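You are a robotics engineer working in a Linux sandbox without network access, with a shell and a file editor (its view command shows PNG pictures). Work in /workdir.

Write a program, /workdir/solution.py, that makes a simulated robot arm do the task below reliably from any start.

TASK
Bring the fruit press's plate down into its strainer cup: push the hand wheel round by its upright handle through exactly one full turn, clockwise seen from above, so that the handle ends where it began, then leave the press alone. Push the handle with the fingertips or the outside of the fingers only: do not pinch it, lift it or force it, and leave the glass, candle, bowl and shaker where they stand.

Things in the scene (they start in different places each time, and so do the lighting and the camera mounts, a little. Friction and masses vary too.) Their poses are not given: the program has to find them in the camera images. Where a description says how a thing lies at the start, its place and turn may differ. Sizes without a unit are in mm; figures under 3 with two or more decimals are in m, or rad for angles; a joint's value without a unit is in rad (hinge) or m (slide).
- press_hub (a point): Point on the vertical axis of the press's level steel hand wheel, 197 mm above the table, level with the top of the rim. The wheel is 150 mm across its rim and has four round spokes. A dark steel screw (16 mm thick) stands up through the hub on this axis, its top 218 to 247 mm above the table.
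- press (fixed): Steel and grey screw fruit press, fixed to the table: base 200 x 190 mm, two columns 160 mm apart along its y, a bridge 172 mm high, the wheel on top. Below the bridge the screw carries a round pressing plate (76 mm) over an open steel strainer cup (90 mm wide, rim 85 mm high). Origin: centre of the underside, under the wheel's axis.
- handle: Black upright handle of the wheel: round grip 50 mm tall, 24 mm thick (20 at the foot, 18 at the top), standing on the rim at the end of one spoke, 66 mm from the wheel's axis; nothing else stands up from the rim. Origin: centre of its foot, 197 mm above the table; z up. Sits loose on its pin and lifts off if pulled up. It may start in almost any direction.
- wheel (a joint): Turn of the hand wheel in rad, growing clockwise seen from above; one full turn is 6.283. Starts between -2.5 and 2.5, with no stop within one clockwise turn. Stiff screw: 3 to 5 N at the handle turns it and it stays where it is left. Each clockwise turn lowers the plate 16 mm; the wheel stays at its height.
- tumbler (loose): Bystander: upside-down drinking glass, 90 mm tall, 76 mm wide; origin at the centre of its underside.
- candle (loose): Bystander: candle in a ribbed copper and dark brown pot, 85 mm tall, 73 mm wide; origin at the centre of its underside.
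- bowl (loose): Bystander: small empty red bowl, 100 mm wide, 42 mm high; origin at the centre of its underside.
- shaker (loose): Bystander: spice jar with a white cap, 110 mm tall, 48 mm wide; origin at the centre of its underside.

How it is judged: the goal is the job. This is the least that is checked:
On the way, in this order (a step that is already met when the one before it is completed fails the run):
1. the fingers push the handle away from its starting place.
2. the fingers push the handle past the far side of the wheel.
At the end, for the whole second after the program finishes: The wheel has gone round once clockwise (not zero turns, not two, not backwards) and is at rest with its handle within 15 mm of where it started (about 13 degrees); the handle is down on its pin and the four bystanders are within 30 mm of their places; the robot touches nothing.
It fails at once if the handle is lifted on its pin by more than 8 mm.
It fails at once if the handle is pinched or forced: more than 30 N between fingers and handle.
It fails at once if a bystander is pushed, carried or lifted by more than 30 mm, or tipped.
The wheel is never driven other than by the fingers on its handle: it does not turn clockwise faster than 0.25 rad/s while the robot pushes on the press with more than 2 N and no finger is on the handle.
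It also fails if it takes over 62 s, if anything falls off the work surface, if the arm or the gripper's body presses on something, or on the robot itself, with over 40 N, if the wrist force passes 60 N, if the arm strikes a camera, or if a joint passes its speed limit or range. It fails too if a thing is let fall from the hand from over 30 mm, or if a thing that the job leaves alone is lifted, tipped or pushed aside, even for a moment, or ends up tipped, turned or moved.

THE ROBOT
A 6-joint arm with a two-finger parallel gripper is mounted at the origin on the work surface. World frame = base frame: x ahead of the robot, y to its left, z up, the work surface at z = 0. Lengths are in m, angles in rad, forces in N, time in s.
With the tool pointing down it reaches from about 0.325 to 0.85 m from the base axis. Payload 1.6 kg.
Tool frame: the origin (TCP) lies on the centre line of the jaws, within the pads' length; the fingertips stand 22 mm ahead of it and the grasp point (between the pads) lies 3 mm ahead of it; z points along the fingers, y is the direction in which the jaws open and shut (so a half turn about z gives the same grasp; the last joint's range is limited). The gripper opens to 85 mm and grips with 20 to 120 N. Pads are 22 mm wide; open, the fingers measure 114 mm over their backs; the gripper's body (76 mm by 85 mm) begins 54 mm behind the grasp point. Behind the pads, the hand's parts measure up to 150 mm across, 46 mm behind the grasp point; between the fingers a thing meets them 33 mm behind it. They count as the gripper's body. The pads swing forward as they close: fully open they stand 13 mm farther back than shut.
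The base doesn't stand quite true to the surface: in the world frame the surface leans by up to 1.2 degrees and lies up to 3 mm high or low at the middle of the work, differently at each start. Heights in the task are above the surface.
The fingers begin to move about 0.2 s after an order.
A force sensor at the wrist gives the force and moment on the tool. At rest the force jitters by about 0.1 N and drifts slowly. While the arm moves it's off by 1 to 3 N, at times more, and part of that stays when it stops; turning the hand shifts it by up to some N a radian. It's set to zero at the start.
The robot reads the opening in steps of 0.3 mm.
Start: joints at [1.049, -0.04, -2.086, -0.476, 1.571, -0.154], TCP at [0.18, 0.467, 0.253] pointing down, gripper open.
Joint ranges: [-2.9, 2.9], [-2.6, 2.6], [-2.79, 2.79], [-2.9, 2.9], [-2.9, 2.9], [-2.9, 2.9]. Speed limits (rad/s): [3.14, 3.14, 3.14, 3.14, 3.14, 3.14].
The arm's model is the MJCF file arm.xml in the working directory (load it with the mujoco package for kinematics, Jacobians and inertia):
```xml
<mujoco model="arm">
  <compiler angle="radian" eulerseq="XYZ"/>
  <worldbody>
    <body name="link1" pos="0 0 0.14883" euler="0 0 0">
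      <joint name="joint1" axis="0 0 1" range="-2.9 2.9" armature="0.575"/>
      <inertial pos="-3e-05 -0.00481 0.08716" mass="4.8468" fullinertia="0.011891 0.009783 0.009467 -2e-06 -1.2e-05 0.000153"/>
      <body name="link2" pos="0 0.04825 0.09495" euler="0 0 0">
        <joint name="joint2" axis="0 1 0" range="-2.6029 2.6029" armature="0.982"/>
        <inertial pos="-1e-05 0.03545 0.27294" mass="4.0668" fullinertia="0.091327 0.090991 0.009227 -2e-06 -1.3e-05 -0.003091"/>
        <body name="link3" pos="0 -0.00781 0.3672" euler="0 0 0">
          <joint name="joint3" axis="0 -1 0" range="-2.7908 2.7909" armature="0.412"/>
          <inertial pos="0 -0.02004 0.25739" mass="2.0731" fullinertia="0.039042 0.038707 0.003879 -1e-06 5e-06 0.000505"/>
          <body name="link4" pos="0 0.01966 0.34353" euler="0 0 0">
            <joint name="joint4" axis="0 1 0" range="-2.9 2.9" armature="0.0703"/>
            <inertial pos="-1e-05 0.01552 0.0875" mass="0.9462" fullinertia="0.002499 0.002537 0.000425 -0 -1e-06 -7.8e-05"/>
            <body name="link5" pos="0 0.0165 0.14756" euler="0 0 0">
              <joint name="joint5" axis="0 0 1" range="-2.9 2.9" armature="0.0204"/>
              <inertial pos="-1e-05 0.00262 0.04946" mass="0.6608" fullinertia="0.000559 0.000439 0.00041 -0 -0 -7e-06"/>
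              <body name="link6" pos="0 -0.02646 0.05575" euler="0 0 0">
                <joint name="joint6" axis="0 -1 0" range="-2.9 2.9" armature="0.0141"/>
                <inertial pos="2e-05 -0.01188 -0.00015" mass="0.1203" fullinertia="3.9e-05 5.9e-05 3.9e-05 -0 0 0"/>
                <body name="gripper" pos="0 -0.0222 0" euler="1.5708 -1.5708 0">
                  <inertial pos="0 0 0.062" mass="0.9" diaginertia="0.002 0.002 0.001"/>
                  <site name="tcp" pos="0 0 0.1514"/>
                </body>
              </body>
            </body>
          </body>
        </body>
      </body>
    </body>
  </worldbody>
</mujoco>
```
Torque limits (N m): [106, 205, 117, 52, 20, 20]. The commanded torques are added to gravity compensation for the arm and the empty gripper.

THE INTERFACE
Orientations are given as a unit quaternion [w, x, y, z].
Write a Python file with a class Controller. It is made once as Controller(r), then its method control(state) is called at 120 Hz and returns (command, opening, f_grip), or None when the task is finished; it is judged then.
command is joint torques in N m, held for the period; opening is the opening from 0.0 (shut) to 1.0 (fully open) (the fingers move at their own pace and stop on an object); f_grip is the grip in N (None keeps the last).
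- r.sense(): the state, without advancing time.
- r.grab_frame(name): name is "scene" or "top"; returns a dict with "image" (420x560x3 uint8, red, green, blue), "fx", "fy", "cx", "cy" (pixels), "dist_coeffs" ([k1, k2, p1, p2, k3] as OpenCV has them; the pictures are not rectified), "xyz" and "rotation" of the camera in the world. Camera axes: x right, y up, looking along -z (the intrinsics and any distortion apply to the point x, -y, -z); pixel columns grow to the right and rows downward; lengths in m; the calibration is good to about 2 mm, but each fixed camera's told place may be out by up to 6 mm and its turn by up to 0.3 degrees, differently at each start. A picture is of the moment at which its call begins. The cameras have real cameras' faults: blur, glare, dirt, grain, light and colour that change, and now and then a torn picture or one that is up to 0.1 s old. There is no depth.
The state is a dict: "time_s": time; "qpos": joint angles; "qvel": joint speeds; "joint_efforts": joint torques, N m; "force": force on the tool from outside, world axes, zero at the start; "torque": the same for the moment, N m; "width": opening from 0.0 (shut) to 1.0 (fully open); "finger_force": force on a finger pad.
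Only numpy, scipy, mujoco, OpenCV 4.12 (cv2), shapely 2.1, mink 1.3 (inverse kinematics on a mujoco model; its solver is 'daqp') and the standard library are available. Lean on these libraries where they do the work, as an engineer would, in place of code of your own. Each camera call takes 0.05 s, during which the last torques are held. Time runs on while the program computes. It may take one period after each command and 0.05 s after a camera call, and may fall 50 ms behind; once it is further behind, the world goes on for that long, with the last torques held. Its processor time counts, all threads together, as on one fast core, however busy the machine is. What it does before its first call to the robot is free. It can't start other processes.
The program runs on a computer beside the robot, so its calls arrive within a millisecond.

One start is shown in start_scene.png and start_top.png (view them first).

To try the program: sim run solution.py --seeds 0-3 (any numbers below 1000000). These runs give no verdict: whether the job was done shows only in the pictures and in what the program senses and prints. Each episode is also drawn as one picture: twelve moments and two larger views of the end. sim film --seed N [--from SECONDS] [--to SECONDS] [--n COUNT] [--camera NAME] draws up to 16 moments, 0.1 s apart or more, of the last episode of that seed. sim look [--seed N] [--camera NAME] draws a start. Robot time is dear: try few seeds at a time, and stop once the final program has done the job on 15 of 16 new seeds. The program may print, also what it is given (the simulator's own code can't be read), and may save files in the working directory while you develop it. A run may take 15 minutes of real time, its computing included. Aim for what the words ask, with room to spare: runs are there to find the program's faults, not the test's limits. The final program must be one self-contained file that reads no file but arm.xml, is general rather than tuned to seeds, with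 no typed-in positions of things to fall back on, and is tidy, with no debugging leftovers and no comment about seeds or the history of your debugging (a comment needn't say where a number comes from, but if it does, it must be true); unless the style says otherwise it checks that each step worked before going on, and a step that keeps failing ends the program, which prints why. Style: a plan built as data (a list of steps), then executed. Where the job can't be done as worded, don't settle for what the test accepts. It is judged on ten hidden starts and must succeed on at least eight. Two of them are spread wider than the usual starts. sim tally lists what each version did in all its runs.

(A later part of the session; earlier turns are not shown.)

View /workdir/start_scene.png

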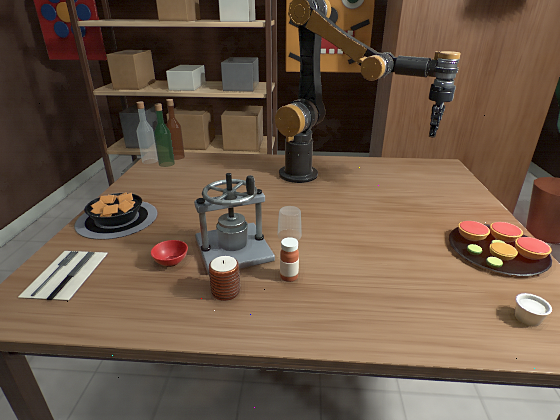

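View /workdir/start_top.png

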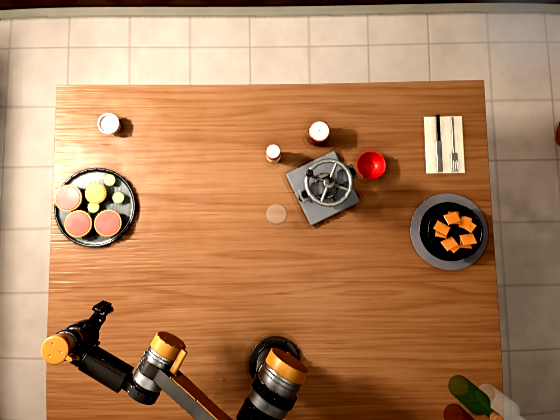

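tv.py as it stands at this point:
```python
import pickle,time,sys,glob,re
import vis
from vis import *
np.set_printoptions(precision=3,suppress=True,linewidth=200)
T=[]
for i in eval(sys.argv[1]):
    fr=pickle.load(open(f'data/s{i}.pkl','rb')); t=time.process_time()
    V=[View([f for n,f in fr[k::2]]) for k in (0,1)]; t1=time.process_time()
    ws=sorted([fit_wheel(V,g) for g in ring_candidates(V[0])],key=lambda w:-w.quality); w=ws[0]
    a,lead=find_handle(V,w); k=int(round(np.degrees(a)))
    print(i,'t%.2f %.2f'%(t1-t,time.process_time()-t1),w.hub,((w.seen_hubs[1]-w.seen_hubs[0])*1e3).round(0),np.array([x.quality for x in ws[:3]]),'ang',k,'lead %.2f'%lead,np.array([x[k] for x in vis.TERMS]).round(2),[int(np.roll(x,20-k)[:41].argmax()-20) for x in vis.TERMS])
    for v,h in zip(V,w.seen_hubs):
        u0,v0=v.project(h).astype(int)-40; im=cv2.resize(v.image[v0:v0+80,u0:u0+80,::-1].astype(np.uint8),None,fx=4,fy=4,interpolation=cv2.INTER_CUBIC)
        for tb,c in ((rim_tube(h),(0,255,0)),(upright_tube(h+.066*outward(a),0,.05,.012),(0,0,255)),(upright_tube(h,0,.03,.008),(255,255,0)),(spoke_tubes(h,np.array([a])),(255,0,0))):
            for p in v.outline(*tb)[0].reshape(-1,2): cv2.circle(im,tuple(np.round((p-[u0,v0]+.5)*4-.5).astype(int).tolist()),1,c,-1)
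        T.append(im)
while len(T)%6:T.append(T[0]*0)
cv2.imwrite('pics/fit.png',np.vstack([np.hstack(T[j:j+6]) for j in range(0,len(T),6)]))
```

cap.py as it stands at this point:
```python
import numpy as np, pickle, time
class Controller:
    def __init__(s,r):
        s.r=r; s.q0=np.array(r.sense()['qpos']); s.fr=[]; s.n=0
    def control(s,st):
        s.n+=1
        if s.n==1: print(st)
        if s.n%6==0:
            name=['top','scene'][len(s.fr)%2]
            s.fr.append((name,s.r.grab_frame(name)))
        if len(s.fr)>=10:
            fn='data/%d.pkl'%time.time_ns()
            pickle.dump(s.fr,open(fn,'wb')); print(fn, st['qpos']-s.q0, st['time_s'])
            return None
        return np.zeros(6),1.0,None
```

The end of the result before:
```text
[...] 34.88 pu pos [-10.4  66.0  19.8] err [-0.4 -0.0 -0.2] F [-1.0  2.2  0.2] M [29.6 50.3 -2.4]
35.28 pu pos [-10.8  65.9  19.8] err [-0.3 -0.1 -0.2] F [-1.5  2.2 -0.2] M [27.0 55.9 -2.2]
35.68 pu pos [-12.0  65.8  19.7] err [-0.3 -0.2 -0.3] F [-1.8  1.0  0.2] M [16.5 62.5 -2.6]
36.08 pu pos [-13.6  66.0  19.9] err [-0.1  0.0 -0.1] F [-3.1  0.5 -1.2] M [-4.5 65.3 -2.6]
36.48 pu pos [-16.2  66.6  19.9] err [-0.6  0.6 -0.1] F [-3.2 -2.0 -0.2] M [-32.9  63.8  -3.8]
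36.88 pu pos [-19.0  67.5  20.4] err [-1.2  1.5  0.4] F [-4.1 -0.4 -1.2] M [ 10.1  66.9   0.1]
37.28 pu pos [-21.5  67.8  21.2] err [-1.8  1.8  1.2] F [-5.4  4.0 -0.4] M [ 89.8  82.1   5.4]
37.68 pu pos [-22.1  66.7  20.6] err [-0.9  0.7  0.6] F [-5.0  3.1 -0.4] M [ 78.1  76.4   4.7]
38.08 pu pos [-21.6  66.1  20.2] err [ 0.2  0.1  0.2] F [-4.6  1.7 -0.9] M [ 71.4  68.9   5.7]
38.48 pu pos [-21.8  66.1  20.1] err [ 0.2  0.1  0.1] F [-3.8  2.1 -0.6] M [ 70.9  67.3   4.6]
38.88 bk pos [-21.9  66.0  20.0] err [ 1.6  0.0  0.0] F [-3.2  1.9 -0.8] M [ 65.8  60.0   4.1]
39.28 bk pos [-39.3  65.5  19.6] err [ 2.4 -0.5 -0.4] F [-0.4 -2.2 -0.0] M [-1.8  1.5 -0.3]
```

```bash
cd /workdir; sed -i "s/if s.n==1: print(st)/pass/; s/if s.n%6==0/if True/; s/print(fn,.*/print(fn)/" cap.py; sim run cap.py --seeds 12-47 > cap.out; python - <<'E'
import re,os
for s,f in re.findall(r'seed (\d+): ran.*?(data/\d+\.pkl)',open('cap.out').read(),re.S): os.rename(f,f'data/s{s}.pkl')
E
python tv.py 'range(48)' | cut -c1-150
```

```text
0 t0.09 0.24 [0.529 0.014 0.2  ] [-6. -3. 11.] [0.507 0.245 0.21 ] ang 39 lead 1.36 [0.49 0.46 0.38 0.33 0.26 0.33] [-1, 1, -1, 5, 0, 4]
1 t0.08 0.22 [0.603 0.158 0.195] [  2. -10.  -7.] [0.525 0.229 0.21 ] ang 346 lead 1.83 [0.65 0.47 0.24 0.44 0.38 0.33] [0, -2, -3, 3, 0, 19]
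2 t0.08 0.21 [ 0.633 -0.075  0.196] [ 1.  2. -2.] [0.532 0.241 0.232] ang 121 lead 2.13 [0.49 0.46 0.48 0.45 0.21 0.74] [-1, -2, -1, -3, 2, 1]
3 t0.08 0.21 [ 0.526 -0.099  0.196] [ 2.  2. -5.] [0.526 0.218 0.207] ang 287 lead 2.20 [0.61 0.47 0.28 0.39 0.33 0.7 ] [-1, 0, 8, 8, 0, 0]
4 t0.07 0.22 [ 0.584 -0.019  0.198] [-2. -4.  5.] [0.529 0.207 0.2  ] ang 46 lead 1.71 [0.56 0.45 0.37 0.42 0.24 0.56] [-1, 2, -4, 3, -1, 2]
5 t0.09 0.25 [0.666 0.013 0.198] [-0. -3.  2.] [0.488 0.241 0.22 ] ang 107 lead 1.76 [0.54 0.46 0.42 0.38 0.06 0.66] [0, 1, -2, -10, 20, -3]
6 t0.10 0.24 [ 0.56  -0.152  0.197] [-1. -1.  1.] [0.58  0.227 0.209] ang 268 lead 1.73 [0.58 0.47 0.48 0.45 0.22 0.56] [-1, 3, -1, 6, 1, -4]
7 t0.08 0.24 [0.56  0.094 0.199] [-1.  4.  6.] [0.54  0.219 0.217] ang 26 lead 1.17 [0.47 0.4  0.33 0.41 0.22 0.36] [-2, 4, -1, 5, 0, 0]
8 t0.08 0.23 [0.456 0.127 0.195] [ 3.  2. -5.] [0.511 0.264 0.25 ] ang 317 lead 2.53 [0.64 0.46 0.3  0.47 0.55 0.67] [-1, 2, -11, 1, 2, -1]
9 t0.10 0.23 [ 0.687 -0.017  0.198] [-1. -1.  2.] [0.497 0.256 0.18 ] ang 120 lead 2.23 [0.45 0.46 0.37 0.45 0.36 0.8 ] [0, -2, -7, -3, -1, 0]
10 t0.11 0.22 [ 0.543 -0.138  0.197] [ 2.  2. -1.] [0.529 0.244 0.238] ang 324 lead 1.86 [0.47 0.45 0.1  0.46 0.55 0.28] [-3, 2, -7, 0, 1, -2]
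11 t0.07 0.21 [ 0.529 -0.072  0.196] [ 2. -5. -3.] [0.327 0.257 0.247] ang 31 lead 1.74 [0.29 0.45 0.33 0.45 0.71 0.43] [-3, 2, 3, 2, 1, -1]
12 t0.09 0.24 [0.632 0.153 0.196] [ 0. -3. -4.] [0.55  0.237 0.207] ang 119 lead 2.30 [0.51 0.48 0.4  0.43 0.34 0.8 ] [-1, 1, -3, -8, -1, 0]
13 t0.11 0.24 [0.598 0.154 0.198] [-5. -3.  3.] [0.562 0.269 0.252] ang 141 lead 1.93 [0.56 0.48 0.4  0.44 0.17 0.8 ] [1, 0, 5, -3, 17, 0]
14 t0.09 0.22 [ 0.463 -0.126  0.197] [ 1. -5. -0.] [0.549 0.238 0.222] ang 352 lead 1.84 [0.52 0.44 0.32 0.44 0.64 0.34] [-3, 3, -5, 1, 0, -2]
15 t0.09 0.23 [0.63  0.062 0.196] [ 2. -4. -2.] [0.556 0.211 0.195] ang 12 lead 2.03 [0.75 0.45 0.41 0.45 0.43 0.53] [-1, 3, -3, 3, 2, 0]
16 t0.10 0.23 [ 0.617 -0.046  0.196] [-0.  8. -3.] [0.474 0.294 0.28 ] ang 334 lead 1.94 [0.67 0.46 0.19 0.43 0.45 0.42] [0, 3, -5, 2, 0, 0]
17 t0.08 0.24 [ 0.646 -0.108  0.196] [ 4. -9. -3.] [0.488 0.225 0.224] ang 42 lead 2.01 [0.49 0.47 0.42 0.46 0.29 0.52] [-3, -1, 0, 3, 0, 1]
18 t0.08 0.24 [0.448 0.04  0.196] [ 2. -1. -4.] [0.396 0.297 0.193] ang 101 lead 1.27 [0.49 0.45 0.44 0.28 0.07 0.62] [0, 3, 0, -10, -17, 1]
19 t0.09 0.22 [0.553 0.103 0.199] [-6. -5.  5.] [0.519 0.229 0.215] ang 78 lead 1.59 [0.55 0.48 0.34 0.46 0.34 0.24] [1, 0, -6, -6, 0, -4]
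20 t0.09 0.23 [ 0.554 -0.009  0.197] [ 0.  0. -2.] [0.563 0.205 0.202] ang 23 lead 1.39 [0.71 0.41 0.19 0.44 0.42 0.38] [0, 4, -6, 1, 2, -20]
21 t0.08 0.22 [0.567 0.087 0.199] [-2. -9.  6.] [0.538 0.201 0.2  ] ang 352 lead 1.49 [0.54 0.47 0.3  0.42 0.09 0.31] [-2, 1, 9, 1, -1, 1]
22 t0.07 0.23 [ 0.513 -0.013  0.197] [-1.  4.  1.] [0.542 0.25  0.249] ang 218 lead 1.64 [0.48 0.45 0.39 0.42 0.12 0.49] [2, 2, -5, -18, 0, 0]
23 t0.09 0.22 [0.442 0.126 0.197] [1. 6. 0.] [0.542 0.244 0.243] ang 32 lead 1.58 [0.52 0.48 0.23 0.47 0.19 0.39] [2, 1, 2, 1, 0, 0]
24 t0.07 0.22 [0.575 0.047 0.197] [ 0. -7. -1.] [0.565 0.203 0.203] ang 76 lead 1.12 [0.78 0.48 0.41 0.42 0.21 0.41] [-1, 0, -1, 16, 1, 4]
25 t0.10 0.22 [ 0.547 -0.107  0.197] [ 1. -4. -0.] [0.507 0.247 0.241] ang 75 lead 1.86 [0.41 0.47 0.36 0.43 0.33 0.77] [-4, 1, 1, -12, 0, 0]
26 t0.09 0.24 [ 0.46  -0.018  0.195] [ 2.  0. -6.] [0.534 0.215 0.214] ang 64 lead 1.61 [0.69 0.45 0.42 0.38 0.2  0.62] [0, 4, -2, 0, 3, 2]
27 t0.07 0.22 [ 0.591 -0.161  0.196] [-1.  6. -3.] [0.577 0.245 0.24 ] ang 222 lead 1.96 [0.58 0.48 0.42 0.44 0.29 0.71] [1, 0, 3, -3, -2, 2]
28 t0.09 0.23 [0.627 0.129 0.196] [ 2. -2. -1.] [0.531 0.215 0.192] ang 314 lead 2.11 [0.61 0.45 0.52 0.48 0.26 0.63] [-2, 2, -1, 0, 2, -3]
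29 t0.07 0.22 [0.529 0.041 0.196] [ 4. -4. -4.] [0.517 0.246 0.191] ang 315 lead 1.15 [0.61 0.42 0.41 0.38 0.23 0.37] [0, 3, 0, 2, 4, -3]
30 t0.07 0.23 [ 0.458 -0.04   0.196] [ 2.  5. -3.] [0.543 0.234 0.232] ang 256 lead 0.65 [0.51 0.47 0.31 0.25 0.4  0.23] [3, -1, 6, -18, -1, 11]
31 t0.09 0.21 [ 0.629 -0.108  0.199] [-3. -5.  8.] [0.542 0.335 0.227] ang 21 lead 2.14 [0.58 0.46 0.27 0.47 0.57 0.32] [-2, 3, -1, 1, 0, -4]
32 t0.09 0.22 [ 0.617 -0.026  0.199] [ -2. -12.   7.] [0.514 0.209 0.199] ang 255 lead 1.81 [0.57 0.47 0.36 0.45 0.48 0.52] [0, 0, 0, 5, 0, 0]
33 t0.07 0.23 [ 0.52  -0.031  0.197] [-1.  0.  2.] [0.552 0.26  0.208] ang 155 lead 1.78 [0.48 0.45 0.35 0.41 0.38 0.7 ] [0, -3, 3, -2, -1, 1]
34 t0.09 0.23 [ 0.55  -0.016  0.196] [ 3.  1. -3.] [0.53  0.249 0.212] ang 37 lead 1.55 [0.58 0.47 0.41 0.44 0.07 0.39] [0, 0, -1, 3, -20, 4]
35 t0.08 0.25 [0.478 0.073 0.198] [-3. -7.  2.] [0.545 0.223 0.215] ang 279 lead 1.65 [0.57 0.48 0.36 0.4  0.4  0.66] [1, 0, -1, 10, -1, -2]
36 t0.08 0.22 [ 0.464 -0.045  0.197] [-3.  6.  0.] [0.521 0.248 0.248] ang 232 lead 2.07 [0.47 0.42 0.37 0.34 0.67 0.46] [1, -2, -4, -20, 0, 9]
37 t0.08 0.22 [0.462 0.038 0.196] [ 1.  3. -4.] [0.479 0.32  0.232] ang 349 lead 1.20 [0.54 0.44 0.27 0.44 0.35 0.32] [-2, 2, 7, -1, 0, -1]
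38 t0.07 0.21 [ 0.564 -0.071  0.199] [-2. -8.  5.] [0.569 0.23  0.208] ang 24 lead 1.60 [0.59 0.44 0.18 0.45 0.61 0.36] [-1, 2, 2, 2, 0, -2]
39 t0.09 0.22 [0.617 0.069 0.197] [-1.  5. -1.] [0.569 0.198 0.196] ang 293 lead 2.53 [0.67 0.48 0.55 0.45 0.62 0.66] [0, 1, 0, 5, -1, 0]
40 t0.09 0.22 [0.525 0.004 0.196] [ 2.  5. -3.] [0.509 0.267 0.251] ang 31 lead 0.96 [0.63 0.47 0.33 0.46 0.05 0.37] [1, 1, 0, 3, 19, -1]
41 t0.07 0.23 [0.546 0.138 0.198] [-3. -4.  0.] [0.513 0.247 0.226] ang 41 lead 1.70 [0.62 0.48 0.29 0.47 0.37 0.39] [-1, 1, 2, 0, 1, -1]
42 t0.08 0.27 [ 0.566 -0.102  0.198] [-2. -2.  4.] [0.521 0.233 0.206] ang 129 lead 1.82 [0.69 0.47 0.32 0.4  0.02 0.85] [0, 0, -3, -3, 19, 0]
43 t0.07 0.23 [ 0.442 -0.225  0.198] [-1. -2.  3.] [0.528 0.247 0.243] ang 12 lead 1.76 [0.66 0.44 0.22 0.43 0.48 0.17] [-1, 3, 0, 2, 1, -20]
44 t0.10 0.23 [ 0.558 -0.001  0.196] [ 2. -4. -3.] [0.563 0.218 0.212] ang 221 lead 1.71 [0.59 0.48 0.44 0.39 0.24 0.35] [3, -1, -5, -19, 1, -1]
45 t0.09 0.23 [ 0.527 -0.051  0.2  ] [-5.  3.  9.] [0.533 0.254 0.244] ang 242 lead 1.07 [0.49 0.47 0.31 0.41 0.12 0.27] [0, -1, -3, -20, -4, 1]
46 t0.07 0.23 [ 0.578 -0.133  0.196] [ 2. -2. -2.] [0.499 0.231 0.202] ang 206 lead 1.82 [0.62 0.4  0.44 0.47 0.11 0.65] [-1, -5, 1, -1, -3, 2]
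47 t0.08 0.23 [0.627 0.122 0.196] [  1. -12.  -2.] [0.555 0.187 0.187] ang 26 lead 1.74 [0.62 0.44 0.36 0.46 0.13 0.46] [1, 2, 1, 3, -1, -18]
```

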